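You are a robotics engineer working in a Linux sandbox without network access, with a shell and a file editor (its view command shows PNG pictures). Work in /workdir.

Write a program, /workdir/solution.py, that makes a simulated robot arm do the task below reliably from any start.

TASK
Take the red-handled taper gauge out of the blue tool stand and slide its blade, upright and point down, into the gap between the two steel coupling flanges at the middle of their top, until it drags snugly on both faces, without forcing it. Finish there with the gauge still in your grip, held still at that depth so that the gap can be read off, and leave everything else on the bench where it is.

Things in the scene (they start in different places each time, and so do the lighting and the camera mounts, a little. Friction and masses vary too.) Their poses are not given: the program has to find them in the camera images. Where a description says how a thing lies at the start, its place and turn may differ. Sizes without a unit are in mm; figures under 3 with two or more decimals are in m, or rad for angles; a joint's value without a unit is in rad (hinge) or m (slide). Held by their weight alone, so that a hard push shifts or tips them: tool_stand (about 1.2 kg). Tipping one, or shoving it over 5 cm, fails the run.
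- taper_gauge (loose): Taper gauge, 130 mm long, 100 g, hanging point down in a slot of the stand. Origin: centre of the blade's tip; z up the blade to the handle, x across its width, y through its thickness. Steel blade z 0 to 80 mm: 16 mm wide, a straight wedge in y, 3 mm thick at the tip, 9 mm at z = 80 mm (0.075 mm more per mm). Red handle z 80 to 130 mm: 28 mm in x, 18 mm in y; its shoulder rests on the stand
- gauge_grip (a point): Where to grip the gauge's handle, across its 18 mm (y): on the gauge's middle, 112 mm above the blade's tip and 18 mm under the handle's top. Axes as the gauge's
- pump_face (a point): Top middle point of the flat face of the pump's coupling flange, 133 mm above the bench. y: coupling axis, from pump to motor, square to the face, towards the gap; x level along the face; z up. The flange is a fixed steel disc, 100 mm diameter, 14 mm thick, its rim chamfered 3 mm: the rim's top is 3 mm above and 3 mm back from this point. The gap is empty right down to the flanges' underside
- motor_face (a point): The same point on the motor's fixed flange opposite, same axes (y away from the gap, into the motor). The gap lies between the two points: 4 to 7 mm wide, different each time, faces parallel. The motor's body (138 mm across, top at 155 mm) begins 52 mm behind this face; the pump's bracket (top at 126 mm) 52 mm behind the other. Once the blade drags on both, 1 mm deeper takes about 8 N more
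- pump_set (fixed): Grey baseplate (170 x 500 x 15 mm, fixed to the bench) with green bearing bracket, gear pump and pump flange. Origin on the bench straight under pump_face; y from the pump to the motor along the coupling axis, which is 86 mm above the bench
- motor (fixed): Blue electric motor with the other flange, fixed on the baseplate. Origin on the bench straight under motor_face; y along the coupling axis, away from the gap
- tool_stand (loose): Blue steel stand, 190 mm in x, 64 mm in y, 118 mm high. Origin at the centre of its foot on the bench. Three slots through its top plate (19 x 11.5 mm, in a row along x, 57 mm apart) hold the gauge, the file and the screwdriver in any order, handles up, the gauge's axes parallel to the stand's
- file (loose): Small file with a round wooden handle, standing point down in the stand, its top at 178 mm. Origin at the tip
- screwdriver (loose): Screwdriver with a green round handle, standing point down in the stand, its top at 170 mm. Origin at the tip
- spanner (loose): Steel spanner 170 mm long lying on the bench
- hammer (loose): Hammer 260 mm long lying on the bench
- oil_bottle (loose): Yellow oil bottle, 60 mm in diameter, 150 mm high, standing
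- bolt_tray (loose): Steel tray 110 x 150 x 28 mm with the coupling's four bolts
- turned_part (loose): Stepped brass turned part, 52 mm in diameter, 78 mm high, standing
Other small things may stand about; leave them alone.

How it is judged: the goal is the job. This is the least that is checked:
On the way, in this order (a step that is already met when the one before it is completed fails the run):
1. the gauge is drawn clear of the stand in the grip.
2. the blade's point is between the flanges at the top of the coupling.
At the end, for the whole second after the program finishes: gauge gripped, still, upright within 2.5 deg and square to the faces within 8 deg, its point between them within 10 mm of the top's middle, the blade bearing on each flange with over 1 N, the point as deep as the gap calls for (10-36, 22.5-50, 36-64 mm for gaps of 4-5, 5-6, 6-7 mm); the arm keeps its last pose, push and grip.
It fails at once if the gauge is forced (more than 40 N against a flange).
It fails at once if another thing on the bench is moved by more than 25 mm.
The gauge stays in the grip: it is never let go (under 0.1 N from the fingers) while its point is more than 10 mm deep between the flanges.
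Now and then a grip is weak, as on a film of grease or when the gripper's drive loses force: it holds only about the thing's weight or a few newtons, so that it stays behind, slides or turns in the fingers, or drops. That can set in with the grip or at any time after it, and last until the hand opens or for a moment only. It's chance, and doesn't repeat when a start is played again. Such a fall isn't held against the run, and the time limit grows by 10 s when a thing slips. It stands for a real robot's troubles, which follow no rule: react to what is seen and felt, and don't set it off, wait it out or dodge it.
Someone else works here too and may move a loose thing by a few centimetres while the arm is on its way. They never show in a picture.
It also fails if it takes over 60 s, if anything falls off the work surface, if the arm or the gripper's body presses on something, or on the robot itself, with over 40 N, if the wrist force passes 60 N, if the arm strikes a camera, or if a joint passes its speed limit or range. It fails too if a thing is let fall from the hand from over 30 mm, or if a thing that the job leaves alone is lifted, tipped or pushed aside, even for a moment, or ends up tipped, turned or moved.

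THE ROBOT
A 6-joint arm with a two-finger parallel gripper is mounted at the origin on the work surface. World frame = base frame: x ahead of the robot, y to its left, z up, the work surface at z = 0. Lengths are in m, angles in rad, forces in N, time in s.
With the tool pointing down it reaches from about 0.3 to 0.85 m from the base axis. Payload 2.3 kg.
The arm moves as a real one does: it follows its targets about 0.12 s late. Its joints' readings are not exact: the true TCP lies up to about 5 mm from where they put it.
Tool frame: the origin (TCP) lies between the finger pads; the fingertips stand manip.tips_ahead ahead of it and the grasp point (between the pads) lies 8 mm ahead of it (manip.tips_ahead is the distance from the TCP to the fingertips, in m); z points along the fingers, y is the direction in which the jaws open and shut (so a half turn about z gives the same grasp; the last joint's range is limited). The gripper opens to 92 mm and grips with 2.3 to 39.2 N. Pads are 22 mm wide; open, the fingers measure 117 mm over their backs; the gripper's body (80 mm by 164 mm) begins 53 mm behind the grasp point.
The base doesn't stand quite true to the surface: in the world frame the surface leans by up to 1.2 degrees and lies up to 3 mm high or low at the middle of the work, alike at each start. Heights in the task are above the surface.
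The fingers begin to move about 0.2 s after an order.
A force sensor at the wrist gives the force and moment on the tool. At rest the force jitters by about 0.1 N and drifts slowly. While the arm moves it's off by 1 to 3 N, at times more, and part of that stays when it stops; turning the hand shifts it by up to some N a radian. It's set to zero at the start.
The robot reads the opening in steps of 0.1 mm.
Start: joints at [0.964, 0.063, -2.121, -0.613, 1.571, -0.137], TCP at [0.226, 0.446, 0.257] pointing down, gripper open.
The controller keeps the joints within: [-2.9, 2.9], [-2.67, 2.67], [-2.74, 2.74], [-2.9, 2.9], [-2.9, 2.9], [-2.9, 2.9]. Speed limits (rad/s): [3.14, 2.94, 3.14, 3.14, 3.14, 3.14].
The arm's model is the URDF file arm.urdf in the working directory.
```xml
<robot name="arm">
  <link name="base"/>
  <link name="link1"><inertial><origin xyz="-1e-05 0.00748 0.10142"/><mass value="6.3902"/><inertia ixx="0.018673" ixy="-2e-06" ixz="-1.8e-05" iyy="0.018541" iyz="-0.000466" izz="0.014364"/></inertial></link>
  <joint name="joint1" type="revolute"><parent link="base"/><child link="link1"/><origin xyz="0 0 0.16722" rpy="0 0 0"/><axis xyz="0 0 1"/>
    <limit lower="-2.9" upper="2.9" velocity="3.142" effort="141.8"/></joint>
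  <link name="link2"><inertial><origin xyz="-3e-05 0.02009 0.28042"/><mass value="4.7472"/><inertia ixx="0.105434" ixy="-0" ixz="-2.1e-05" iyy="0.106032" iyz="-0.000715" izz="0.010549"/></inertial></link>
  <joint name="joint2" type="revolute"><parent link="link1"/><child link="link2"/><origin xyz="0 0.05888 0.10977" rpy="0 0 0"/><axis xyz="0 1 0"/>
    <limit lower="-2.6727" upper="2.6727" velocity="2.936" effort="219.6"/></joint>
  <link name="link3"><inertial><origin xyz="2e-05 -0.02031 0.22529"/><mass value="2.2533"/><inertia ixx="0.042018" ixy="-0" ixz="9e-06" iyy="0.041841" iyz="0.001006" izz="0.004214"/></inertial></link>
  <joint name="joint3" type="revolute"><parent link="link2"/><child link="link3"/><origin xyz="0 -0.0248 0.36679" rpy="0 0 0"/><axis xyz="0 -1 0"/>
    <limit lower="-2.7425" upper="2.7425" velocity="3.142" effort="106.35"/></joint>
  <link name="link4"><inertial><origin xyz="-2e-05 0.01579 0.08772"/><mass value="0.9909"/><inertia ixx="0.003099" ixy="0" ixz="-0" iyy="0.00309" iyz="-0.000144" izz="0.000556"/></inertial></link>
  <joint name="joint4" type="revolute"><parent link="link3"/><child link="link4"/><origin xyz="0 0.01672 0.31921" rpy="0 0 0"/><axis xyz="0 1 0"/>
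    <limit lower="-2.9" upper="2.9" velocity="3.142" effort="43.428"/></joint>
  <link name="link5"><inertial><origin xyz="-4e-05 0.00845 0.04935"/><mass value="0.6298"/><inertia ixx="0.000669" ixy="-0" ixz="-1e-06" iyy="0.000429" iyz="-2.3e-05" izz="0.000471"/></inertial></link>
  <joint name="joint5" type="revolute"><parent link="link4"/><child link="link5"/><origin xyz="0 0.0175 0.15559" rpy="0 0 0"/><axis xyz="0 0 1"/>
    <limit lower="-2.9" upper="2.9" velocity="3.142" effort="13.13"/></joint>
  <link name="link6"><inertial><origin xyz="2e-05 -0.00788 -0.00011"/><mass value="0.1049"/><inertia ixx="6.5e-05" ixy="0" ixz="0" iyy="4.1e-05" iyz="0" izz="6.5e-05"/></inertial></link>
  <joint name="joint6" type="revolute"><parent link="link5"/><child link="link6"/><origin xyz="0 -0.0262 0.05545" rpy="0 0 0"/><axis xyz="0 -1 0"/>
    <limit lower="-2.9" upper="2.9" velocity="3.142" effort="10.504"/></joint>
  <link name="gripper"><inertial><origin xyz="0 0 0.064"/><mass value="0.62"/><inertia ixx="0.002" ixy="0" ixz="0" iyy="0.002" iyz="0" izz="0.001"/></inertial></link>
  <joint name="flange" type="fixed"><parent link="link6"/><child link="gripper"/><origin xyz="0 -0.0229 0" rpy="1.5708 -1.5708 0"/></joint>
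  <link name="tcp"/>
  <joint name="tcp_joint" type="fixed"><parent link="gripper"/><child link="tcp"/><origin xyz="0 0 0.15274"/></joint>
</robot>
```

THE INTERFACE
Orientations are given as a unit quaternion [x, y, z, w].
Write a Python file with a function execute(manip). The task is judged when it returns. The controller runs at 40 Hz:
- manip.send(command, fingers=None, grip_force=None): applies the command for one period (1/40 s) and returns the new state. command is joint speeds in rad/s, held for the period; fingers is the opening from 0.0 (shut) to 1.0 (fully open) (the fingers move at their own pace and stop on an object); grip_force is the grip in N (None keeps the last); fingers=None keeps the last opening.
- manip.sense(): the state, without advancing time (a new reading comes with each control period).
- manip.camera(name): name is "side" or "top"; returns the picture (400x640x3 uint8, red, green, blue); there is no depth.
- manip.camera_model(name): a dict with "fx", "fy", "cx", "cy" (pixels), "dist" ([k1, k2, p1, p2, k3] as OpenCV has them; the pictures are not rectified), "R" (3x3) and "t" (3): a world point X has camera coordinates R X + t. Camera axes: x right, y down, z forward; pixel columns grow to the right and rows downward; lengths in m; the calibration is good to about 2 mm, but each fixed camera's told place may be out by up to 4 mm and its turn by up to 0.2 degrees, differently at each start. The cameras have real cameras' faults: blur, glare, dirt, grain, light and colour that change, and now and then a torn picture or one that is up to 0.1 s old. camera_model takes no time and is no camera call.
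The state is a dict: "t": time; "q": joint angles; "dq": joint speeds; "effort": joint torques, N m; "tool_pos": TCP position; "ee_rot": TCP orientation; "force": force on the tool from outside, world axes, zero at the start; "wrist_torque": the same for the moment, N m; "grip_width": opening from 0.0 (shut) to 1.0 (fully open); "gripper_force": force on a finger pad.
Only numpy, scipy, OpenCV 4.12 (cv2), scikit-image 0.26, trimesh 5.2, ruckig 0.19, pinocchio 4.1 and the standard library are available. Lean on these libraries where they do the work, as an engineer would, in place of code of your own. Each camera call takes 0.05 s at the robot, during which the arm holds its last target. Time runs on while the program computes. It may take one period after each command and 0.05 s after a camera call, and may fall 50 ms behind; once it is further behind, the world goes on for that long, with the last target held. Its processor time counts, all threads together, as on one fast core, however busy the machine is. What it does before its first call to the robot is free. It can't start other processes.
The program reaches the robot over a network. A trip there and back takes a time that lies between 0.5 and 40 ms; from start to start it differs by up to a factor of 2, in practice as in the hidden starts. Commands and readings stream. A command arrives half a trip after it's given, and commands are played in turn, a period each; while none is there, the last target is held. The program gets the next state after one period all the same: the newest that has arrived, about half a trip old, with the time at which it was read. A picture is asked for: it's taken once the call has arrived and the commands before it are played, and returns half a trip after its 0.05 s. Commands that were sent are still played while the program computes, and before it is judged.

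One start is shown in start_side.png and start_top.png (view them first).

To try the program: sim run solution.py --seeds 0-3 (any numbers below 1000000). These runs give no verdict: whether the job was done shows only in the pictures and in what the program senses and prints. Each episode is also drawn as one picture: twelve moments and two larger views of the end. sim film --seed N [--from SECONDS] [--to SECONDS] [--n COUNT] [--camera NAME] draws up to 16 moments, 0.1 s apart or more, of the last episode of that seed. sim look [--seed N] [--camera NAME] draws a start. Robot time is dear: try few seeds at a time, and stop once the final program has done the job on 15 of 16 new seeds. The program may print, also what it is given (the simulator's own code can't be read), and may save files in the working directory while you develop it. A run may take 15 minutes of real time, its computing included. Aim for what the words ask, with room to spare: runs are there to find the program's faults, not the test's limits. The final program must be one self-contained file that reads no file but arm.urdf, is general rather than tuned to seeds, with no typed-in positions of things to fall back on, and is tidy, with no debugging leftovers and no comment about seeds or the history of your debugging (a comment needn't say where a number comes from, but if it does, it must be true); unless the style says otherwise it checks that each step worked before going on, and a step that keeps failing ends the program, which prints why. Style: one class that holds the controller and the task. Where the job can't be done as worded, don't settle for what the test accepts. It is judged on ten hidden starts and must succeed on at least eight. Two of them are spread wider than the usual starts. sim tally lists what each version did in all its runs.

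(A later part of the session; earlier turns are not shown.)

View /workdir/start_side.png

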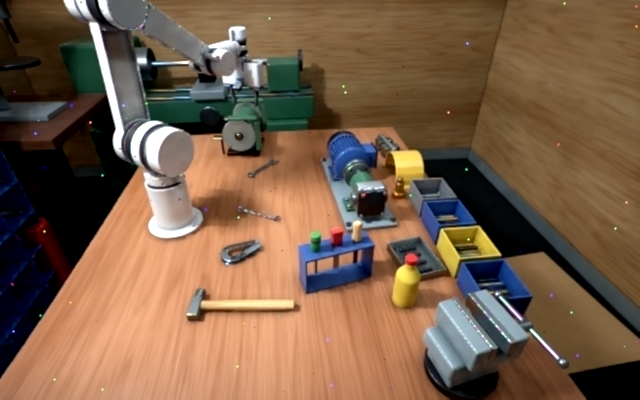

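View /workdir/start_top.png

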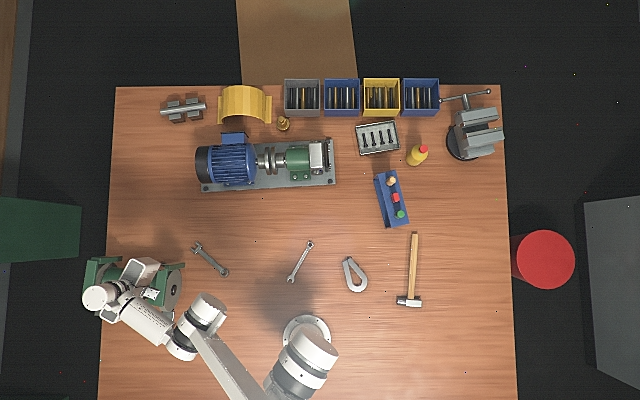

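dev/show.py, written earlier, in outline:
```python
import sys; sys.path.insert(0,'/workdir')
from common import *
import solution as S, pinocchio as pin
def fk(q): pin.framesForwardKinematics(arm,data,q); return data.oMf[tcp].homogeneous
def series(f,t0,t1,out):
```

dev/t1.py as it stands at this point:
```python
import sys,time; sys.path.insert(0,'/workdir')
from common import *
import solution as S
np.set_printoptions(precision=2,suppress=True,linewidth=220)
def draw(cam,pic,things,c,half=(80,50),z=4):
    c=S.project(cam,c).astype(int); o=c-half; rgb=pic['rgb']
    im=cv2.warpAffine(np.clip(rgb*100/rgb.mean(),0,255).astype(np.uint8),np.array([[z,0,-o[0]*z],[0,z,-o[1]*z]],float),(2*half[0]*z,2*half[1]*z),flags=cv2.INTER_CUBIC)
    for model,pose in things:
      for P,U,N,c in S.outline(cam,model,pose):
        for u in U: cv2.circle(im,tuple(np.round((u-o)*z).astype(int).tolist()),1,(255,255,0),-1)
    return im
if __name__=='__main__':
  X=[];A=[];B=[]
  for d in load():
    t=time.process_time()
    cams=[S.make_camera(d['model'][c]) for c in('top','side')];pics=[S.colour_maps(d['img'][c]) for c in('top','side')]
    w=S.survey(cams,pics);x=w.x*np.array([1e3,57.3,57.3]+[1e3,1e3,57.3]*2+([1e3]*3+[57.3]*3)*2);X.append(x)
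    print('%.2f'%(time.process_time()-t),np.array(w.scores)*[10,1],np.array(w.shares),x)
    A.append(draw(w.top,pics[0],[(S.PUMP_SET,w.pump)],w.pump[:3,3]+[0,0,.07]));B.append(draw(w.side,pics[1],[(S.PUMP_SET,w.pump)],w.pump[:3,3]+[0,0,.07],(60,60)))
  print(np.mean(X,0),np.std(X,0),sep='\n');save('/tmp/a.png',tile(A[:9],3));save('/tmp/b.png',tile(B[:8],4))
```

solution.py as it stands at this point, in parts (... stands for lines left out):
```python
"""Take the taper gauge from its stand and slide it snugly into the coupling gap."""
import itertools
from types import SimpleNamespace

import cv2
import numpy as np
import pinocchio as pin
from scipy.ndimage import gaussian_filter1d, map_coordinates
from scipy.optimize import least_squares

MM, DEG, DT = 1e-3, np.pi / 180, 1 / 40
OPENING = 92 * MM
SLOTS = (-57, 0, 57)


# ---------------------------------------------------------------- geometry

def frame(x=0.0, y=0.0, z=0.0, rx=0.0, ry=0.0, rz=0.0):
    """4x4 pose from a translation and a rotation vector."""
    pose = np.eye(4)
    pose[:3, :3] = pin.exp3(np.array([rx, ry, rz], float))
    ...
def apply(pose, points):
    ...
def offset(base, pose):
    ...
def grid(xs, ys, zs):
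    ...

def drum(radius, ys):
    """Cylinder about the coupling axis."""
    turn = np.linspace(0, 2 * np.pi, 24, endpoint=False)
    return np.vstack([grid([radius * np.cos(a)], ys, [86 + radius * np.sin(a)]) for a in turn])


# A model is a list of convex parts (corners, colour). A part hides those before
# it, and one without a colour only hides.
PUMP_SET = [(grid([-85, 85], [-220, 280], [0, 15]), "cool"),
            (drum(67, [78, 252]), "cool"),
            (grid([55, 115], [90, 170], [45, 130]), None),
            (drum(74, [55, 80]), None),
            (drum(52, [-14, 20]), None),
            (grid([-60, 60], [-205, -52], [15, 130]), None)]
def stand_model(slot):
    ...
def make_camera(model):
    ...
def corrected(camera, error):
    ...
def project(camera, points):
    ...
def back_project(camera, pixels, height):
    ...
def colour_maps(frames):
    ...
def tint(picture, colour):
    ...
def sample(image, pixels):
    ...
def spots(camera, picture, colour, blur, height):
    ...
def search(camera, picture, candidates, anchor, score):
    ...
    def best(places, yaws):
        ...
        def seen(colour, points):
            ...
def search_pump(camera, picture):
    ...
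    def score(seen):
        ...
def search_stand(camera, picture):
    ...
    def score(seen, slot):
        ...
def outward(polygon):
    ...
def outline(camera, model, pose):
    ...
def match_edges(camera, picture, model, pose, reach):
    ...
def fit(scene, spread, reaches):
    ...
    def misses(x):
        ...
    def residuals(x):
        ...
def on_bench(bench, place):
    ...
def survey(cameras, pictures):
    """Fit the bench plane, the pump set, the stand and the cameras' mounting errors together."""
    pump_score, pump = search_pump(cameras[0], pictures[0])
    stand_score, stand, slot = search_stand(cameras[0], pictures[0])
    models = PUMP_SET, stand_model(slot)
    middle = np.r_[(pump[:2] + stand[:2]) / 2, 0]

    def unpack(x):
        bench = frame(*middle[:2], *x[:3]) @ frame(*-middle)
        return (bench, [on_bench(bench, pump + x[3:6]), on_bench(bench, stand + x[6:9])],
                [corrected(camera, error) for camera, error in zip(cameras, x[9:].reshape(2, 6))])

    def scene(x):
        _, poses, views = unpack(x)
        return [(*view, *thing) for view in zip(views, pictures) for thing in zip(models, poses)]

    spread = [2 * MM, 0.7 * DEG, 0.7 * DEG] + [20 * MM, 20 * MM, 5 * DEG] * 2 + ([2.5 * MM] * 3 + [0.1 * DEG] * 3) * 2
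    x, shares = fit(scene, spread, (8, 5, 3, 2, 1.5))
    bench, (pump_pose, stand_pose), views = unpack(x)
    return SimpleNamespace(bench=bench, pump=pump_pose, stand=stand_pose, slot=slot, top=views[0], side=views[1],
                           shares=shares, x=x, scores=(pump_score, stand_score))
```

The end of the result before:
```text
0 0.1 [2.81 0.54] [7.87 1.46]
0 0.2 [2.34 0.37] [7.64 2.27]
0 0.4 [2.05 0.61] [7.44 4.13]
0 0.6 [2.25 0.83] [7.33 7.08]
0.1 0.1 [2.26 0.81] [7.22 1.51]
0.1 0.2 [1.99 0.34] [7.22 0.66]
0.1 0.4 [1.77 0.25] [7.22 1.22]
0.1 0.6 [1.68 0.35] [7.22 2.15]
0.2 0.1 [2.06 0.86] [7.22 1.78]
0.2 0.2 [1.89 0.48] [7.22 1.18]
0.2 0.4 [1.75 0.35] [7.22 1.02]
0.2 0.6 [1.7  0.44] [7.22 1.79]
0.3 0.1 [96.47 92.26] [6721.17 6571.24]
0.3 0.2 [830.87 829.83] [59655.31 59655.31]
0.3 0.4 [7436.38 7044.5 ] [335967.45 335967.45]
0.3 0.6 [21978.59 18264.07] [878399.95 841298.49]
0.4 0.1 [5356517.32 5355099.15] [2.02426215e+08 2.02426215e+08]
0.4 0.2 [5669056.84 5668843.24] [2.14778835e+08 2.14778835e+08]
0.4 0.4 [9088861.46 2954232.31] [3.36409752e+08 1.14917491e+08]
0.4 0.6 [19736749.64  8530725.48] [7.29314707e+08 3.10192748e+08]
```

```bash
cd /workdir; cat >> dev/vision_part.py <<'E'


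def stand_moved(scene, picture):
    """Whether the stand has left the place where the survey's side picture shows it."""
    corners = project(scene.side, apply(scene.stand, grid([-100, 100], [-35, 35], [0, 118])))
    reach = 20
    before, now = (np.pad(tint(p, "cool"), 2 * reach) for p in (scene.backdrop, picture))
    (left, top), (right, bottom) = (end.astype(int) + 2 * reach for end in (corners.min(0), corners.max(0)))
    match = cv2.matchTemplate(now[top - reach:bottom + reach, left - reach:right + reach],
                              before[top:bottom, left:right], cv2.TM_CCOEFF_NORMED)
    _, best, _, place = cv2.minMaxLoc(match)
    return best < 0.4 or place != (reach, reach)


def find_gauge(scene, picture, guess, bare=80):
    """Pose of the gauge in the plane of the guess, from the side camera, or None if it isn't there.

    The blade shows as a change against the survey's picture. bare is the
    length of it, in mm from the handle down, that should be in view.
    """
    camera = scene.side
    patch = project(camera, apply(guess, grid(range(-60, 61, 6), [0], range(-30, 100, 6))))
    now, before = (p["rgb"] + 10 for p in (picture, scene.backdrop))
    gain = [np.median(sample(now[..., c] / before[..., c], patch)) for c in range(3)]
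    picture = dict(picture, change=100 * np.linalg.norm(np.log(now / before / gain), axis=-1))

    def moved(x):
        return guess @ frame(x[0], 0, x[1] + GRIP_HEIGHT, ry=x[2]) @ frame(z=-GRIP_HEIGHT)

    lever = np.linspace(83 - bare, 76, 12)
    shifts = grid(range(-14, 15, 2), [0], range(-34, 25, 2))
    tilts = np.arange(-24, 25, 1.0) * DEG
    poses = np.array([moved((0, 0, tilt)) for tilt in tilts])

    def seen(image, points):
        world = (points @ poses[:, :3, :3].transpose(0, 2, 1) + poses[:, None, :3, 3]
                 + (shifts @ guess[:3, :3].T)[:, None, None])
        return sample(image, project(camera, world)).mean(-1)

    change, red = np.sqrt(picture["change"] / 100), tint(picture, "red")
    blade = seen(change, grid([-4, 4], [0], lever)) - seen(change, grid([-14, 14], [0], lever))
    handle = seen(red, grid([-9, 0, 9], [-9], [85])) - seen(red, grid([-9, 0, 9], [-9], [74]))
    score = blade + 0.3 * handle.clip(None, 0.5)
    i, j = np.unravel_index(score.argmax(), score.shape)
    start = np.array([shifts[i, 0], shifts[i, 2], tilts[j]])
    if blade[i, j] < 0.08:
        return None

    model = [(np.r_[grid([-8, 8], [-1.5, 1.5], [0]), grid([-8, 8], [-4.5, 4.5], [80])], "change"),
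             (grid([-14, 14], [-9, 9], [80, 130]), "red"),
             (grid([-20, 20], [-12, 12], [100, 140]), None)]
    if bare < 80:
        model.append((grid([-20, 20], [-5, 5], [-10, 80 - bare]), None))
    x, _ = fit(lambda x: [(camera, picture, model, moved(start + x))], [3 * MM, 3 * MM, 3 * DEG], (2, 1.5))
    find_gauge.info = blade[i, j], handle[i, j], start, picture["change"], model
    return moved(start + x)
E
python - <<'E'
s=open('/workdir/dev/vision_part.py').read()
s=s.replace("SLOTS = (-57, 0, 57)\n","SLOTS = (-57, 0, 57)\nGRIP_HEIGHT = 112 * MM\n").replace("shares=shares, x=x","backdrop=pictures[1], shares=shares, x=x")
open('/workdir/dev/vision_part.py','w').write(s)
E
cp dev/vision_part.py solution.py; cd dev; cat > t3.py <<'E'
from show import *
import time
np.set_printoptions(precision=2,suppress=True,linewidth=220)
T=[];z=5;half=(22,40)
for f in sys.argv[1:]:
    D=pickle.load(open(f,'rb'));sc=D['scene'];cm=lambda p:S.colour_maps([p['rgb']]*3)
    sc.backdrop=cm(D['PIC'][1]);face=sc.pump@S.frame(z=.133)
    for p in D['PIC'][2:]:
        if p['name']!='side': continue
        pic=cm(p);G=p['pose'];o_=S.offset(face,G)
        if np.linalg.norm(S.offset(sc.stand,G)[:2])<.1 and G[2,3]<.14: print('moved',S.stand_moved(sc,pic));continue
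        bare=min(80,80+o_[2]*1e3-10) if abs(o_[1])<.1 else 80
        t=time.process_time();R=S.find_gauge(sc,pic,G,bare);t=time.process_time()-t
        if R is None: print('none');continue
        b,h,st,ch,model=S.find_gauge.info
        R2=S.find_gauge(sc,pic,G@S.frame(.004,0,.112+.015,ry=.15)@S.frame(z=-.112),bare)
        print('%.1f %.2fs bare %d blade %.2f handle %.2f'%(p['t'],t,bare,b,h),(S.offset(G,R)*[1e3,1e3,1e3,57.3,57.3,57.3])[[0,2,4]],None if R2 is None else (S.offset(G,R2)*[1e3,1e3,1e3,57.3,57.3,57.3])[[0,2,4]])
        c=S.project(sc.side,S.apply(G,np.array([0,0,.05]))).astype(int);o=c-half
        for img in(p['rgb']*110/p['rgb'].mean(),np.dstack([ch*1.5]*3)):
            im=cv2.warpAffine(np.clip(img,0,255).astype(np.uint8),np.array([[z,0,-o[0]*z],[0,z,-o[1]*z]],float),(2*half[0]*z,2*half[1]*z),flags=cv2.INTER_CUBIC)
            for P,U,N,c in S.outline(sc.side,model,R):
                for u in U: cv2.circle(im,tuple(np.round((u-o)*z).astype(int).tolist()),1,(255,255,0),-1)
            T.append(im)
save('/tmp/a.png',tile(T[:24],6))
E
OMP_NUM_THREADS=1 python t3.py logs/*.pkl
```

View /tmp/a.png

```text
moved False
moved False
11.2 0.18s bare 80 blade 0.65 handle 0.51 [ 0.26  0.96 -1.2 ] [-0.01  2.44 -0.93]
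14.0 0.13s bare 80 blade 0.49 handle 0.35 [-3.16 10.    1.25] [-3.51  9.29  1.91]
26.7 0.12s bare 52 blade 0.49 handle 0.25 [-2.89  9.17 -0.16] [-2.54  9.32 -0.57]
moved False
moved False
11.4 0.17s bare 80 blade 0.85 handle 0.47 [1.05 2.53 0.16] [ 1.35  2.56 -0.38]
14.9 0.15s bare 80 blade 0.62 handle 0.45 [-5.76  7.62  3.09] [-5.37  7.13  2.07]
30.7 0.14s bare 35 blade 0.39 handle 0.30 [ 0.16  7.61 -5.85] [-16.87  40.3   19.39]
moved False
moved False
11.4 0.14s bare 80 blade 0.82 handle 0.58 [-3.39  1.7   1.24] [-3.73  2.08  1.93]
14.7 0.11s bare 80 blade 0.46 handle 0.42 [-1.58 11.33  0.1 ] [-1.34 10.92 -0.45]
32.8 0.12s bare 22 blade 0.57 handle 0.08 [-27.85  -9.82  19.29] [-26.33 -10.73  18.04]
```

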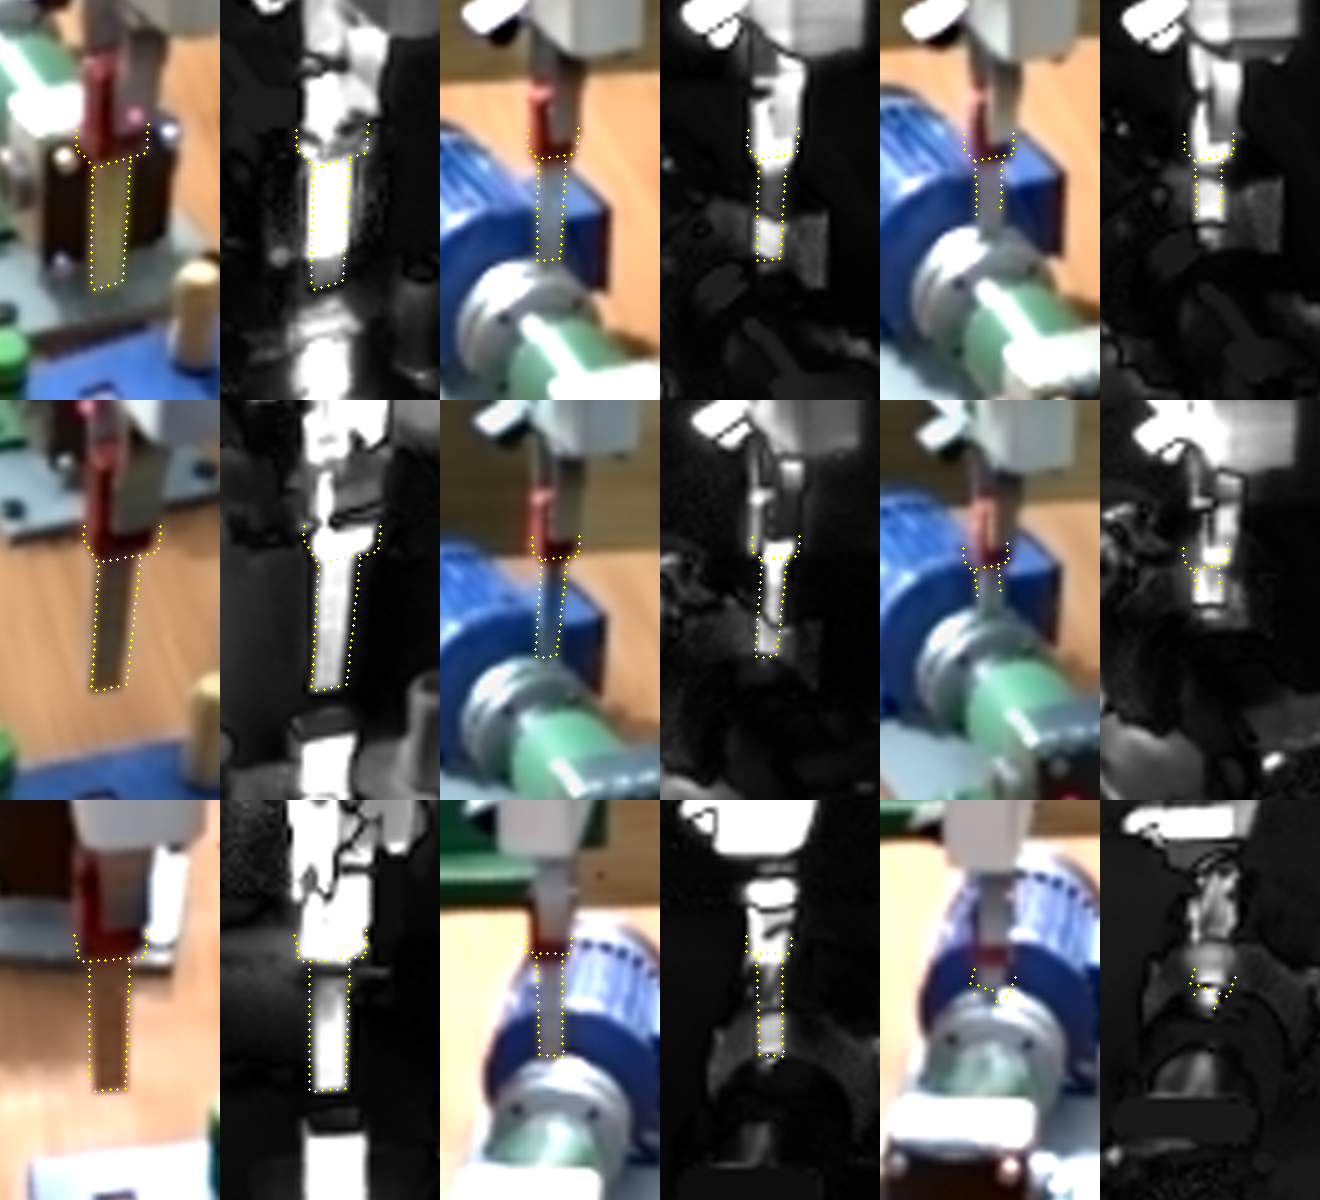

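```bash
cd /workdir; cat > dev/task_part.py <<'E'


# -------------------------------------------------------------------- task

def beyond(value, band):
    """The part of a value outside a dead band."""
    return value - np.clip(value, -band, band)


class GaugeTask:
    """Poses are the gauge's: origin at the blade's point, z up the blade, y through it."""

    def __init__(self, manip):
        self.manip = manip
        self.arm = pin.buildModelFromUrdf("arm.urdf")
        self.data = self.arm.createData()
        self.tcp = self.arm.getFrameId("tcp")
        self.state = manip.sense()
        self.joints = np.array(self.state["q"])
        self.mount = NOMINAL_MOUNT
        self.zero = np.zeros(6)
        self.recent = deque(maxlen=12)
        self.scene = None

    # ---- controller

    def pose_at(self, joints):
        pin.framesForwardKinematics(self.arm, self.data, joints)
        return self.data.oMf[self.tcp].homogeneous @ np.linalg.inv(self.mount)

    def target(self):
        return self.pose_at(self.joints)

    def actual(self):
        return self.pose_at(np.array(self.state["q"]))

    def width(self):
        return self.state["grip_width"] * OPENING

    def holding(self):
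        return 15 * MM < self.width() < 21 * MM

    def step(self, pose, opening=None):
        goal, joints = pose @ self.mount, self.joints.copy()
        for _ in range(2):
            jacobian = pin.computeFrameJacobian(self.arm, self.data, joints, self.tcp, pin.LOCAL)
            joints += np.linalg.solve(jacobian, offset(self.pose_at(joints) @ self.mount, goal))
        speeds = (joints - self.joints) / DT
        speeds /= max(1.0, np.abs(speeds).max() / 2.3)
        self.joints = self.joints + speeds * DT
        self.state = self.manip.send(speeds, fingers=None if opening is None else opening / OPENING, grip_force=39)
        self.recent.append(np.r_[self.state["force"], self.state["wrist_torque"]])

    def hold(self, seconds, opening=None):
        pose = self.target()
        for _ in range(round(seconds / DT)):
            self.step(pose, opening)

    def tare(self, seconds=0.5):
        self.hold(seconds)
        self.zero = np.mean(self.recent, 0)

    def load(self, lever, count=3):
        force, moment = (np.mean(list(self.recent)[-count:], 0) - self.zero).reshape(2, 3) @ self.target()[:3, :3]
        return np.array([-moment[1] / lever, moment[0] / lever, force[2], moment[2]])

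    def path(self, goal, speed, least=0.4):
        start = self.target()
        way = offset(start, goal)
        count = round(max(least, np.linalg.norm(way[:3]) / speed, np.linalg.norm(way[3:]) / 0.7) / DT)
        for u in np.arange(1, count + 1) / count:
            yield start @ frame(*way * u ** 3 * (10 - 15 * u + 6 * u * u))

    def move(self, goal, speed, opening=None):
        for pose in self.path(goal, speed):
            self.step(pose, opening)

    def lower(self, goal, speed, limit=3.5):
        for pose in self.path(goal, speed):
            self.step(pose)
            if self.load(TIP_LEVER)[2] > limit:
                self.move(self.actual() @ frame(z=3 * MM), speed)
                return False
        return True

    def touch(self, axis, sign, speed, distance, threshold):
        direction = sign * np.eye(3)[axis]
        start = self.target()
        for travel in np.arange(0, distance, speed * DT):
            self.step(start @ frame(*direction * travel))
            if -self.load(TIP_LEVER, 2)[:3] @ direction > threshold:
                contact = self.actual()
                self.step(start @ frame(*direction * (travel - 1.5 * MM)))
                return contact
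        return None

    def picture(self, name, count=5):
        return colour_maps([self.manip.camera(name) for _ in range(count)])

    # ---- task

    def look(self):
        names = "top", "side"
        self.scene = survey([make_camera(self.manip.camera_model(n)) for n in names], [self.picture(n) for n in names])

    def grasp(self):
        self.tare()
        pose, opening, centred = self.target(), 44 * MM, False
        while opening > 8 * MM and self.state["gripper_force"] < 10:
            opening -= 16 * MM * DT
            self.step(pose, opening)
            push = self.load(GRIP_LEVER)[1]
            if not centred and abs(push) > 0.12 and self.width() > 20 * MM:
                self.move(pose @ frame(y=np.copysign(self.width() / 2 - 9 * MM, push)), 0.02)
                print("centre", np.copysign(self.width() / 2 - 9 * MM, push) / MM)
                pose, centred = self.target(), True
        self.hold(0.3, opening=0)
        print("grasp", self.width() / MM, self.state["gripper_force"], self.load(GRIP_LEVER))

    def draw(self, height):
        aside = np.zeros(2)
        for pose in self.path(self.target() @ frame(z=height), 0.08):
            aside += np.clip(beyond(self.load(0.23)[:2], 0.2) * 3 * MM, -6 * MM, 6 * MM) * DT
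            self.step(pose @ frame(*aside))
        print("lift", aside / MM, self.width() / MM)

    def inspect(self, bare=80):
        self.hold(0.3)
        pic = self.picture("side")
        pose = self.actual()
        seen = find_gauge(self.scene, pic, pose, bare)
        print("seen", None if seen is None else (offset(pose, seen) * [1e3, 1e3, 1e3, 57.3, 57.3, 57.3])[[0, 2, 4]])
        return seen

    def seat(self, top):
        self.tare(0.4)
        start, depth, aside, twist, pressed = self.target(), 0.0, 0.0, 0.0, 0.0
        while True:
            _, side, drag, torque = self.load(TIP_LEVER - depth)
            aside += beyond(side, 0.15) * 0.25 * MM * DT
            speed = 7 * MM
            if drag - 0.5 * abs(side) > 0.8:
                speed = np.clip((7 - drag) * 0.4 * MM, 0, 1.5 * MM)
                twist += beyond(torque, 0.006) * 20 * DEG * DT
                pressed += speed * DT
                if drag > 5.5 and abs(side) < 2 and abs(torque) < 0.02: break
            else:
                pressed = 0
            depth += speed * DT
            self.step(start @ frame(0, aside + beyond(side, 0.15) * 0.1 * MM, -depth, rz=twist))
            if depth > 75 * MM or pressed > 8 * MM or not self.holding() or self.state["t"] > 55: print("ABORT"); break
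        self.hold(1.0)
        print("seat", offset(top, self.actual()) * [1e3, 1e3, 1e3, 57.3, 57.3, 57.3], self.load(TIP_LEVER - depth, 12), pressed / MM)
        return -offset(top, self.actual())[2]

    def facing(self, pose):
        eye = offset(pose, np.linalg.inv(self.scene.side.view))
        return pose @ frame(rz=np.arctan(-eye[0] / eye[1]))

    def run(self):
        self.look()
        for _ in range(3):
            sc = self.scene
            G = sc.stand @ frame(sc.slot * MM, 0, 38 * MM)
            self.move(G @ frame(z=90 * MM), 0.33, opening=54 * MM)
            self.hold(.15)
            if not stand_moved(sc, self.picture("side", 3)):
                self.tare(.3)
                if self.lower(G, 0.07) and not stand_moved(sc, self.picture("side", 3)):
                    break
                print("LATE")
                self.move(G @ frame(z=90 * MM), 0.1)
            print("MOVED")
            self.move(frame(0.05, -0.42, 0.15), 0.33); self.hold(.2)
            self.look(); print(offset(sc.stand, self.scene.stand))
        self.grasp()
        self.draw(160 * MM)
        self.inspect()
        self.move(self.facing(self.target()), .1); self.inspect()
        face = sc.pump @ frame(z=133 * MM)
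        self.move(self.facing(face @ frame(x=-100 * MM, y=-32 * MM, z=60 * MM)), 0.25); self.inspect()
        self.move(self.facing(face @ frame(y=-32 * MM, z=20 * MM)), 0.1); self.inspect()
        self.move(face @ frame(y=-32 * MM, z=20 * MM), 0.1); self.inspect()
        self.tare(.3)
        print(self.lower(face @ frame(y=-32 * MM, z=-14 * MM), 0.035))
        self.tare(.4)
        y = offset(face, self.touch(1, 1, 10 * MM, 30 * MM, 0.25))[1]
        self.move(face @ frame(y=y - 3 * MM, z=-14 * MM), .03)
        self.move(face @ frame(y=y - 3 * MM, z=12 * MM), .04)
        self.move(face @ frame(y=y + 8.8 * MM, z=12 * MM), .04)
        self.tare(.4)
        z = offset(face, self.touch(2, -1, 7 * MM, 25 * MM, 1.0))[2]
        print("touch", y / MM + 15.8, z / MM - 3)
        top = face @ frame(0, y + 15.8 * MM, z - 3 * MM)
        self.move(top @ frame(y=-7 * MM, z=6 * MM), .03)
        self.move(top @ frame(y=2.75 * MM, z=6 * MM), .03)
        depth = self.seat(top)
        self.inspect(70 - depth / MM)


def execute(manip):
    np.set_printoptions(precision=2, suppress=True)
    GaugeTask(manip).run()
E
python - <<'E'
s=open('/workdir/dev/vision_part.py').read()
s=s.replace("import itertools\n","import itertools\nfrom collections import deque\n").replace("GRIP_HEIGHT = 112 * MM\n","GRIP_HEIGHT = 112 * MM\nTIP_LEVER, GRIP_LEVER = 0.295, 0.18\n")
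s=s.replace("# A model is a list","NOMINAL_MOUNT = frame(z=GRIP_HEIGHT + 8 * MM, rx=np.pi)\n\n# A model is a list")
open('/workdir/dev/vision_part.py','w').write(s)
E
mkdir dev/old; mv dev/logs/* dev/old; cat dev/vision_part.py dev/task_part.py dev/log_part.py > dev/exp3.py; sim run dev/exp3.py --seeds 3-10
```

```text
seed 3: ran (35.2 s, 1.05 s of it while the program computed)
  peaks (forces smoothed over 0.04 s; joint_speed as a share of its limit): {'wrist_N': 5.16, 'joint_speed': 0.57}
  printed:
    centre 0.07153125680679599
    grasp 17.85693748638641 38.98610830307007 [-0.46 -0.85  2.15 -0.  ]
    lift [ 0.01 -0.23] 17.85693748638641
    seen [-2.68  1.21  0.86]
    seen [-2.98  1.58  1.06]
    seen [-0.24  1.98  0.55]
    seen [-2.19  6.38  0.86]
    seen [-2.28  5.85  1.51]
    True
    touch -3.231142807126698 0.9610336042689984
    seat [  0.95   2.96 -34.66   0.03  -0.12   0.24] [0.25 0.62 6.26 0.01] 1.7022635339033851
    seen [-2.63 -3.05  1.75]
    log /workdir/dev/logs/22027775.pkl
seed 4: ran (34.19 s, 1.09 s of it while the program computed)
  peaks (forces smoothed over 0.04 s; joint_speed as a share of its limit): {'wrist_N': 5.25, 'joint_speed': 0.67}
  printed:
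    grasp 17.85693748638641 38.945133090019226 [ 0.03 -0.24  0.12  0.  ]
    lift [0. 0.] 17.85693748638641
    seen [-1.46  1.68  0.06]
    seen [-1.56  2.01  0.22]
    seen [-2.56  4.84  2.05]
    seen [ 0.01  9.87 -0.79]
    seen [ 0.02 10.46 -1.13]
    True
    touch -4.185668180174055 -0.323836464312802
    seat [  0.98   2.91 -32.57   0.05  -0.14   0.23] [ 0.25 -0.42  5.87  0.01] 0.9756682426239285
    seen [-5.02  7.72  3.65]
    log /workdir/dev/logs/22027774.pkl
seed 5: ran (31.37 s, 1.07 s of it while the program computed)
  peaks (forces smoothed over 0.04 s; joint_speed as a share of its limit): {'wrist_N': 5.32, 'joint_speed': 0.51}
  printed:
    grasp 17.85693748638641 38.999921679496765 [ 0.01 -0.26 -0.21  0.  ]
    lift [ 0.   -0.52] 17.85693748638641
    seen [-0.49  7.69 -0.33]
    seen [-5.98  6.59  3.75]
    seen [-0.19  6.72 -0.57]
    seen [-3.83 13.73  3.55]
    seen [-4.25  7.39  3.43]
    True
    touch -4.291939649119676 0.2196343548052675
    seat [  0.81   2.12 -18.34   0.02  -0.11   0.3 ] [ 0.75 -0.16  6.65  0.01] 1.3448417534656854
    seen [-7.15 11.44  4.67]
    log /workdir/dev/logs/22027447.pkl
seed 6: ran (37.55 s, 1.1 s of it while the program computed)
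  peaks (forces smoothed over 0.04 s; joint_speed as a share of its limit): {'wrist_N': 5.1, 'joint_speed': 0.49}
  printed:
    centre -0.004399912873013709
    grasp 17.85693748638641 38.9892303943634 [ 0.49 -0.04  0.98 -0.01]
    lift [ 0.17 -0.02] 17.85693748638641
    seen [-2.65  4.76  0.63]
    seen [-2.32  6.3   0.26]
    seen [-2.71  7.73  0.22]
    seen [-0.79  7.41 -0.07]
    seen [-0.4   3.01 -0.99]
    True
    touch -5.85891637304551 4.442917454275999
    seat [  0.94   3.92 -56.71  -0.    -0.13   0.07] [ 0.49 -0.55  6.07  0.  ] 1.3442035338196319
    seen [-37.18  10.01  23.36]
    log /workdir/dev/logs/22027954.pkl
seed 7: ran (35.85 s, 1.07 s of it while the program computed)
  peaks (forces smoothed over 0.04 s; joint_speed as a share of its limit): {'wrist_N': 4.95, 'joint_speed': 0.59}
  printed:
    grasp 17.85693748638641 38.999807238578796 [ 0.09 -0.36  0.4  -0.  ]
    lift [ 0.   -0.06] 17.85693748638641
    seen [-0.84  1.46  0.5 ]
    seen [-0.92  0.83  0.36]
    seen [-1.55  3.02 -0.11]
    seen [-2.04  5.05 -0.85]
    seen [-2.1   5.07 -1.14]
    True
    touch -3.2889085751759204 3.9738817128497113
    seat [  0.84   3.9  -52.26   0.02  -0.11   0.16] [ 1.39 -0.73  6.03 -0.  ] 1.1274305746022801
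    seen [ -3.97 -11.46   1.08]
    log /workdir/dev/logs/22031972.pkl
seed 8: ran (34.03 s, 1.11 s of it while the program computed)
  peaks (forces smoothed over 0.04 s; joint_speed as a share of its limit): {'wrist_N': 5.18, 'joint_speed': 0.5}
  printed:
    centre 0.004399912873013709
    grasp 17.85693748638641 38.845043778419495 [-0.21 -0.97  1.53 -0.  ]
    lift [ 0.07 -0.3 ] 17.85693748638641
    seen [-0.94 -1.24 -0.54]
    seen [-0.3  -1.15 -1.38]
    seen [ 0.86  0.68 -3.16]
    seen [ 0.   -1.29 -1.31]
    seen [-0.58 -2.69 -1.03]
    True
    touch -1.6241485784020533 1.4387826206883636
    seat [  1.03   2.95 -35.42   0.    -0.14   0.27] [0.3  1.06 6.24 0.01] 1.32876604223101
    seen [-3.62  3.07  1.9 ]
    log /workdir/dev/logs/22032277.pkl
seed 9: ran (37.46 s, 1.17 s of it while the program computed)
  peaks (forces smoothed over 0.04 s; joint_speed as a share of its limit): {'wrist_N': 5.24, 'joint_speed': 0.47}
  printed:
    centre -3.4192986277499435
    grasp 17.85693748638641 39.000272154808044 [ 0.14 -0.15 -0.54  0.  ]
    lift [0. 0.] 17.85693748638641
    seen [-0.69  6.58 -1.25]
    seen [-2.46  4.37 -0.12]
    seen [-8.74  7.91  4.24]
    seen [-3.09 12.28 -0.45]
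    seen [-4.69 11.44  0.95]
    True
    touch -9.56506123192241 0.2550579754431763
    seat [  1.     3.72 -54.01  -0.01  -0.13   0.37] [0.42 0.24 5.99 0.01] 1.1243348610146011
    seen [ 28.69  -3.16 -21.74]
    log /workdir/dev/logs/22033031.pkl
seed 10: ran (32.46 s, 1.09 s of it while the program computed)
  peaks (forces smoothed over 0.04 s; joint_speed as a share of its limit): {'wrist_N': 5.44, 'joint_speed': 0.51}
  printed:
    centre -2.8151165323458924
    grasp 17.85693748638641 38.90272915363312 [ 0.05 -0.06 -0.83  0.01]
    lift [0. 0.] 17.85693748638641
    seen [-4.57  5.32  1.72]
    seen [-3.39  5.1  -0.06]
    seen [-3.92 24.2   1.98]
    seen [-4.35  4.69  2.94]
    seen [-2.57  6.07 -0.28]
    True
    touch -8.771589130944452 2.737137609477055
    seat [  0.88   2.46 -23.34   0.02  -0.12   0.25] [ 0.77 -0.25  6.48  0.  ] 1.2067945519586323
    seen [ 11.14 -13.36 -12.83]
    log /workdir/dev/logs/22032443.pkl
seed 3 drawn, picture: /workdir/pics/film_31_3.png
seed 4 drawn, picture: /workdir/pics/film_31_4.png
seed 5 drawn, picture: /workdir/pics/film_31_5.png
seed 6 drawn, picture: /workdir/pics/film_31_6.png
seed 7 drawn, picture: /workdir/pics/film_31_7.png
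seed 8 drawn, picture: /workdir/pics/film_31_8.png
seed 9 drawn, picture: /workdir/pics/film_31_9.png
seed 10 drawn, picture: /workdir/pics/film_31_10.png
8 run
```

```bash
cd /workdir/dev; cp vision_part.py ../solution.py; cat > t4.py <<'E'
from show import *
z=4;half=(19,30);T=[]
for f in sorted(glob.glob('logs/*.pkl'))[:8]:
    D=pickle.load(open(f,'rb'));sc=D['scene']
    P=[p for p in D['PIC'] if p['tag']=='inspect']
    for p in P:
        c=S.project(sc.side,S.apply(p['pose'],np.array([0,0,.06]))).astype(int);o=c-half
        g=np.median(p['rgb'].reshape(-1,3),0)/np.median(sc.backdrop['rgb'].reshape(-1,3),0)
        for img in(p['rgb']*110/p['rgb'].mean(),128+(p['rgb']-g*sc.backdrop['rgb'])*110/p['rgb'].mean()):
            T.append(cv2.warpAffine(np.clip(img,0,255).astype(np.uint8),np.array([[z,0,-o[0]*z],[0,z,-o[1]*z]],float),(2*half[0]*z,2*half[1]*z),flags=cv2.INTER_CUBIC))
save('/tmp/a.png',tile(T,12))
E
python t4.py
```

View /tmp/a.png

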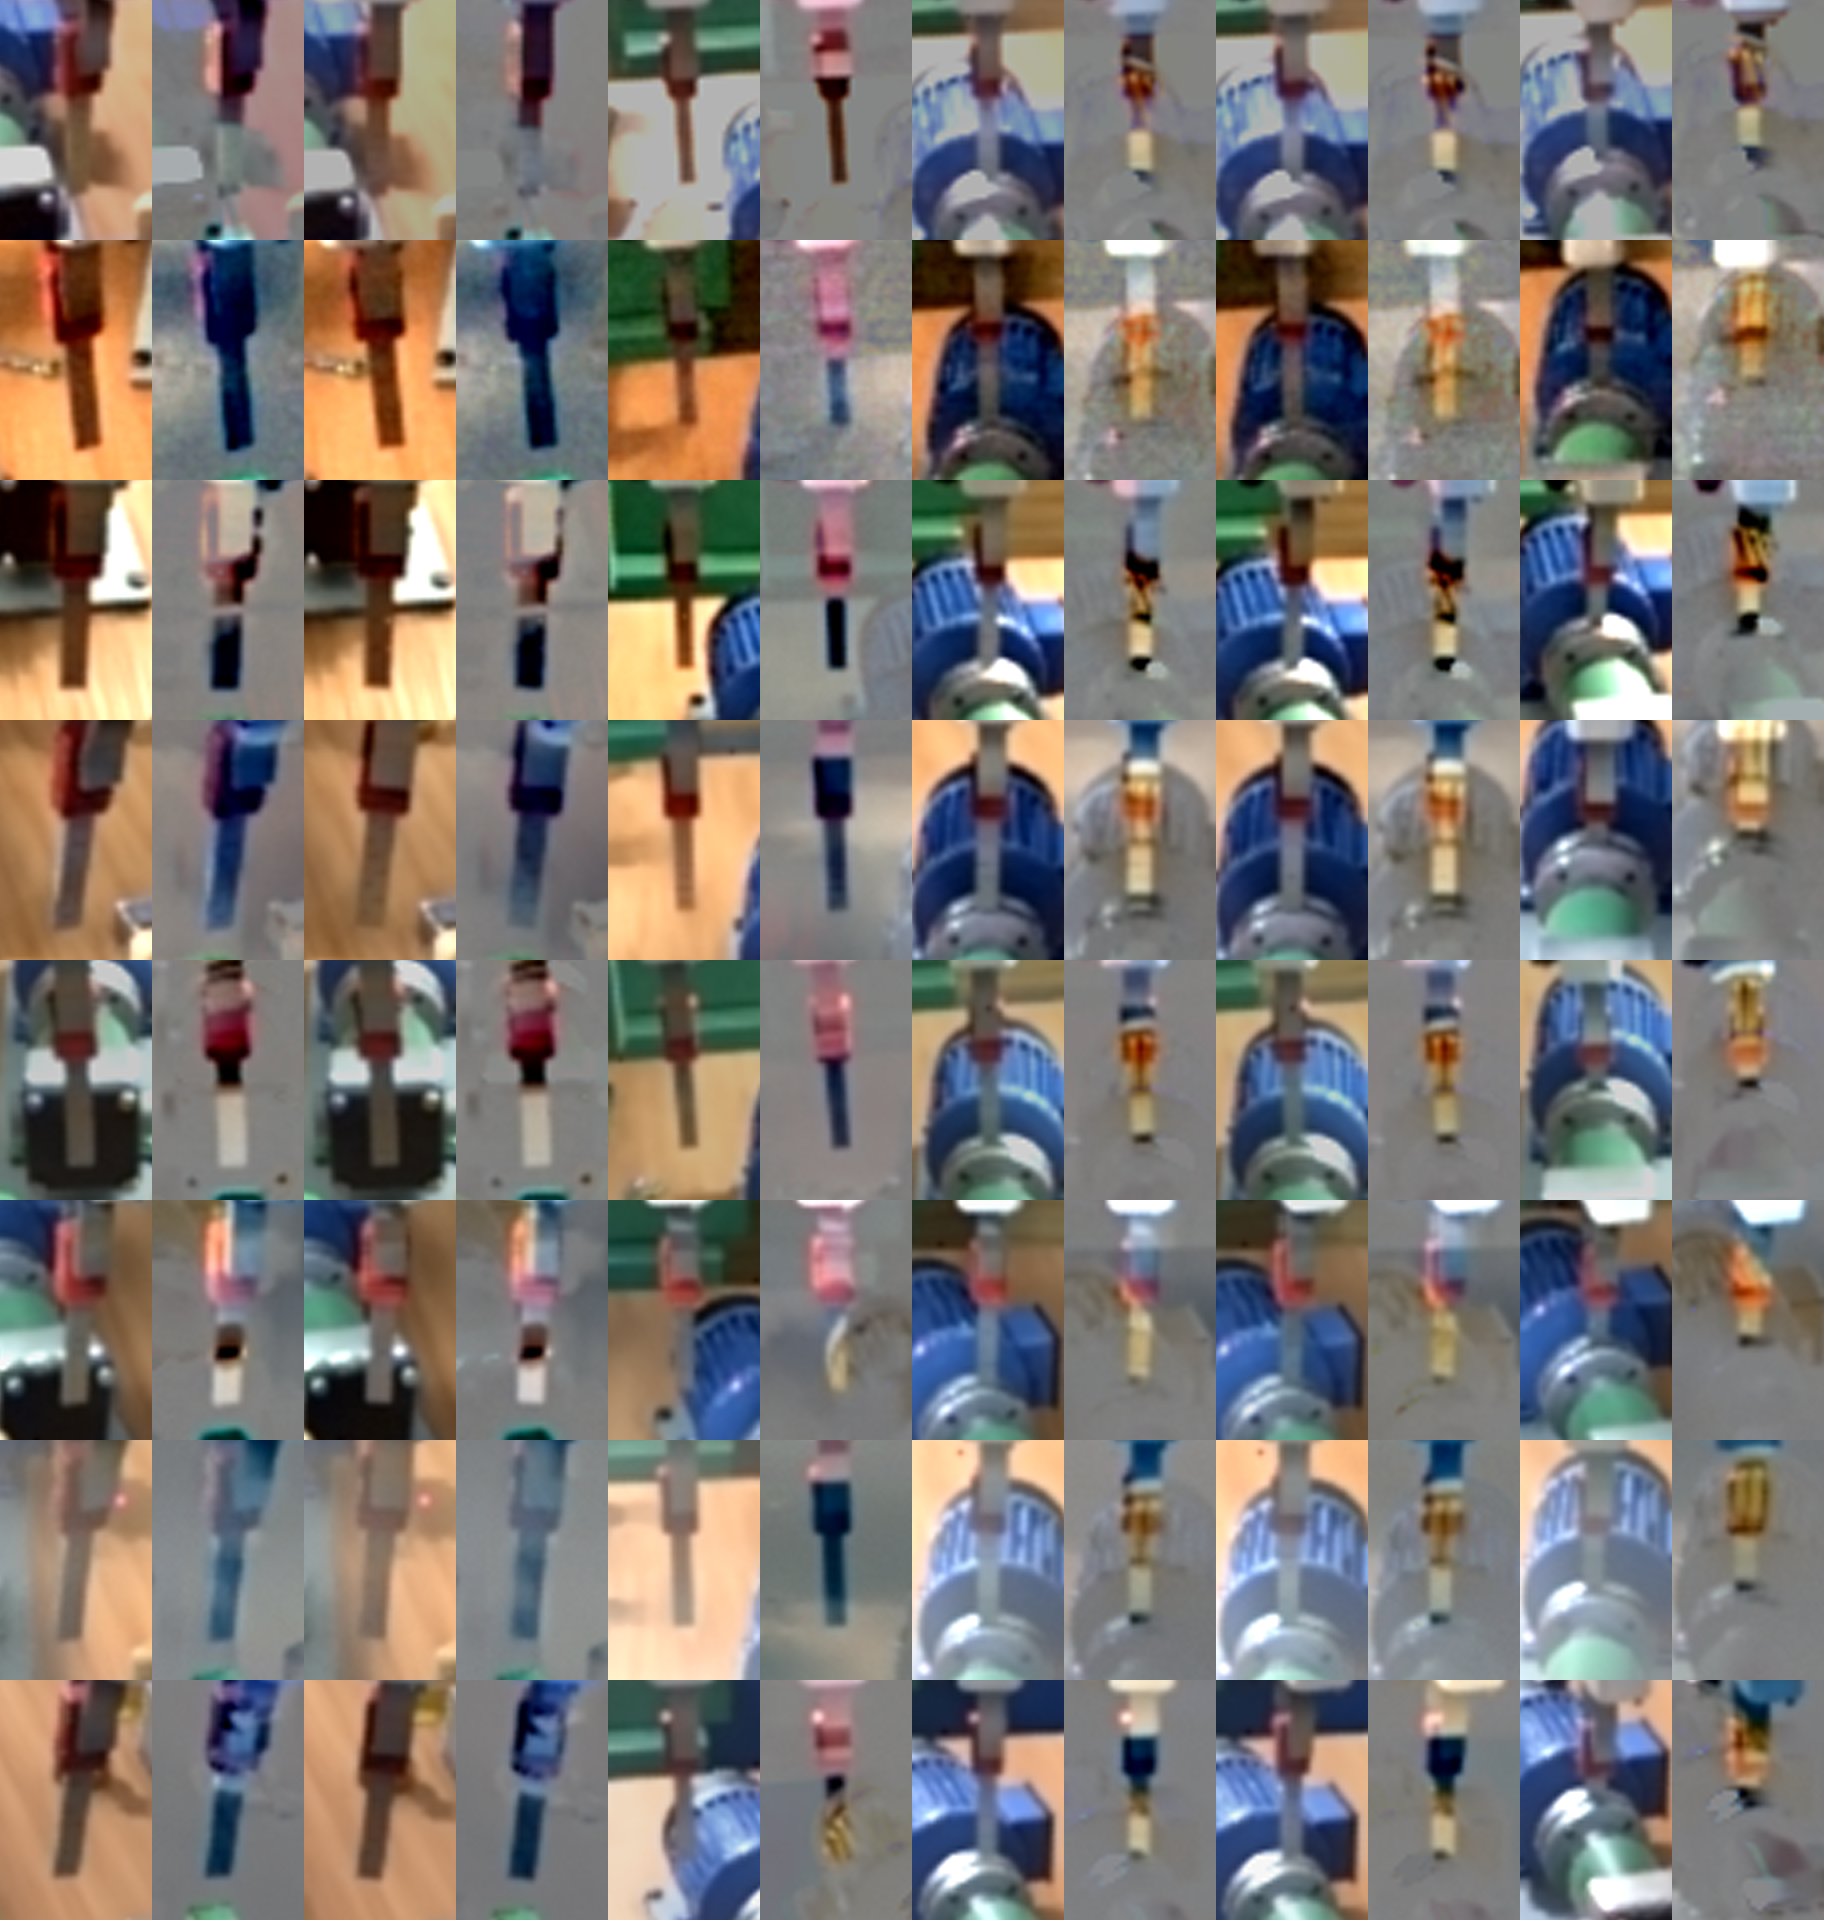

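```bash
cd /workdir; python - <<'E'
s=open('dev/vision_part.py').read()
s=s[:s.index("def find_gauge")]
s+='''def slipped(slip):
    """Where a slip (x, z, turn about the grip) puts the gauge, in the axes it was gripped in."""
    return frame(slip[0], 0, slip[1] + GRIP_HEIGHT, ry=slip[2]) @ frame(z=-GRIP_HEIGHT)


def find_slip(scene, picture, hand, expected, spread, hidden=-np.inf):
    """Slip of the gauge from the pose `hand`, as the side camera shows it; None if it isn't there.

    Below the fingers the picture is the survey's with an evenly coloured blade and
    handle laid over it. The slip is sought within `spread` of `expected`; below the
    height `hidden`, in mm, the blade is out of sight.
    """
    eye = offset(hand, np.linalg.inv(scene.side.view))[:3] - [0, 0, 60 * MM]
    skew, pitch = np.abs(eye[[0, 2]] / eye[1])
    blur = 0.5 * np.linalg.norm(eye) / scene.side.matrix[0, 0]
    plane = grid(range(-70, 71, 2), [0], np.arange(max(hidden, -50), 100 - 24 * pitch, 2))
    pixels = project(scene.side, apply(hand, plane))
    now, before = (np.stack([sample(p["rgb"][..., c], pixels) for c in range(3)], -1)
                   for p in (picture, scene.backdrop))
    before *= np.median((now + 5) / (before + 5), axis=0)
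    scale = 0.08 * now.mean() + 3

    def cover(slip, near):
        x, _, z = apply(np.linalg.inv(slipped(slip)), plane[near]).T
        handle = ndtr((14 * MM + 8 * MM * skew - np.abs(x)) / blur) * ndtr((z - 80 * MM + 6 * MM * pitch) / blur)
        blade = ndtr((8 * MM + (1.5 * MM + 0.0375 * z) * skew - np.abs(x)) / blur) * ndtr(z / blur + 0.3)
        return np.c_[blade * (1 - handle), handle]

    def flatness(slips, xs, zs):
        """Per slip: how much better one colour explains these points of the gauge than the backdrop does."""
        points = grid(xs, [0], zs) - [0, 0, GRIP_HEIGHT]
        sin, cos = np.sin(slips[:, 2:]), np.cos(slips[:, 2:])
        x = slips[:, :1] + points[:, 0] * cos + points[:, 2] * sin
        z = slips[:, 1:2] - points[:, 0] * sin + points[:, 2] * cos + GRIP_HEIGHT
        rows = len(plane) // 71
        column, row = (np.rint((v - plane[0, i]) / (2 * MM)).astype(int) for v, i in ((x, 0), (z, 2)))
        inside = (column >= 0) & (column < 71) & (row >= 0) & (row < rows)
        index = np.where(inside, column * rows + row, 0)
        colours = now[index]
        mean = (colours * inside[..., None]).sum(1) / np.maximum(inside.sum(1), 1)[:, None]
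        gain = unexplained[index] - np.log1p(((colours - mean[:, None]) ** 2).sum(-1) / scale ** 2)
        return (gain * inside).sum(1), (unexplained[index] * inside).sum(1)

    unexplained = np.log1p(((now - before) ** 2).sum(-1) / scale ** 2)
    steps = [np.arange(-(s // d), s // d + 1) * d for s, d in zip(spread, (2 * MM, 3 * MM, 1.5 * DEG))]
    slips = expected + np.array(list(itertools.product(*steps)))
    along = np.arange(3, 75, 6)
    blade, _ = flatness(slips, [-5, 5], along)
    _, beside = flatness(slips, [-14, 14], along[:-1])
    handle, _ = flatness(slips, [-10, -3, 3, 10], [80])
    score = blade + handle.clip(0) - 0.3 * beside
    start = slips[score.argmax()]
    find_slip.score = score.max()
    if score.max() < 3:
        return None

    local = apply(np.linalg.inv(slipped(start)), plane)
    near = (np.abs(local[:, 0]) < 24 * MM) & (local[:, 2] > -14 * MM)
    height = plane[near, 2] / (100 * MM)
    weights = np.ones(near.sum())

    def misfit(x):
        alpha = cover(start + x * unit, near)
        errors = []
        for c in range(3):
            behind = before[near, c] * (1 - alpha.sum(1))
            basis = np.c_[alpha, alpha[:, 0] * height, behind, behind * height]
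            colours = np.linalg.lstsq(basis * weights[:, None], now[near, c] * weights, rcond=None)[0]
            errors.append(basis @ colours - now[near, c])
        return np.array(errors) / scale

    unit, x = np.array([MM, MM, DEG]), np.zeros(3)
    for _ in range(3):
        x = least_squares(lambda x: np.r_[(misfit(x) * weights).ravel(), 10 * (start + x * unit - expected) / spread], x,
                          ftol=1e-3, max_nfev=6).x
        weights = 1 / np.sqrt(1 + (misfit(x) ** 2).sum(0))
    find_slip.info = now, before, cover(start + x * unit, slice(None)), len(plane) // 71
    return start + x * unit
'''
s=s.replace("from scipy.optimize import least_squares\n","from scipy.optimize import least_squares\nfrom scipy.special import ndtr\n")
open('dev/vision_part.py','w').write(s)
E
cp dev/vision_part.py solution.py; cd dev; cat > t3.py <<'E'
from show import *
import time
np.set_printoptions(precision=1,suppress=True,linewidth=220,sign=' ',floatmode='fixed')
u=np.array([1e3,1e3,57.3]);A=[]
for f in sys.argv[1:]:
    D=pickle.load(open(f,'rb'));sc=D['scene'];cm=lambda p:S.colour_maps([p['rgb']]*3)
    face=sc.pump@S.frame(z=.133);R=[];s=[]
    for i,p in enumerate([p for p in D['PIC'] if p['tag']=='inspect']):
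        pic=cm(p);G=p['pose'];o_=S.offset(face,G);t=time.process_time()
        if i<5: r=S.find_slip(sc,pic,G,np.zeros(3),np.array([12,30,21])/u)
        else: r=S.find_slip(sc,pic,G,R[-1],np.array([1,30,12])/u,-o_[2]*1e3+14)
        R.append(r if r is not None else np.full(3,np.nan));s.append(S.find_slip.score);t0=time.process_time()-t
        if i==4: tt=t0
    print('%.2f'%tt,*[r*u for r in R],np.array(s).astype(int));A.append(np.array(R)*u)
print(np.nanmean(A,0).ravel());print(np.nanstd(A,0).ravel())
E
OMP_NUM_THREADS=1 python t3.py logs/*.pkl
```

```text
0.05 [-1.0  3.8  0.7] [-1.7  3.9  0.8] [-1.8  5.7  0.6] [-0.2  3.6  1.1] [ 1.8  3.9  2.5] [ 1.8  4.6  4.0] [ 45  50  95  48  50  37]
0.06 [ 0.6  0.5  0.4] [-0.3  0.4  0.0] [ -0.5 -19.6 -21.5] [ 0.3  0.7  0.6] [ 0.9  0.5  1.1] [ 0.8  2.3  2.0] [ 107  103   51   55   62   45]
0.05 [-2.3 -0.1 -0.4] [-2.1  0.1 -0.2] [-0.4 -0.3  1.1] [ 0.3 -1.1  2.2] [-0.3 -0.8  1.7] [-0.3 -0.3  1.0] [ 101   95   74   74   76   50]
0.06 [ 1.5  3.4  1.3] [-1.3  2.6  0.6] [-2.3  2.0 -0.5] [-0.4  0.9  0.3] [-1.7 -1.0 -0.5] [-1.7  2.1 -1.5] [ 99  96  92  75  74  26]
0.07 [-1.0  1.3 -0.2] [-1.0  0.7 -0.1] [-2.3  2.0  0.2] [-2.9  1.1 -0.2] [-3.2  2.1 -0.2] [-3.1  1.7 -1.2] [ 105   98   99   65   61   28]
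0.06 [ 1.0 -1.4  1.2] [ 0.0 -0.7  0.6] [-2.9 -0.8 -0.3] [-0.0 -1.3  0.9] [-0.0 -1.3  1.1] [ 0.0  1.2  2.0] [ 85  83  34  62  53  37]
0.06 [-0.4  4.2  1.7] [-2.7  3.9  0.7] [-2.4  6.6  0.5] [-3.1  3.3 -0.9] [-3.0  3.4 -0.7] [-3.0  5.7 -1.0] [ 67  72  82  43  52  29]
0.07 [ 1.3  4.5  1.7] [-0.8  4.5  0.9] [-1.8  8.8  1.4] [-3.3  6.7  0.1] [-1.8  6.6  1.1] [-1.8  5.7  0.4] [ 92  89  44  70  77  23]
[-0.1  2.0  0.8 -1.2  1.9  0.4 -1.8  0.6 -2.3 -1.2  1.7  0.5 -0.9  1.7  0.8 -0.9  2.9  0.7]
[ 1.3  2.1  0.8  0.9  1.9  0.4  0.8  8.2  7.3  1.5  2.5  0.9  1.7  2.7  1.1  1.7  2.1  1.8]
```

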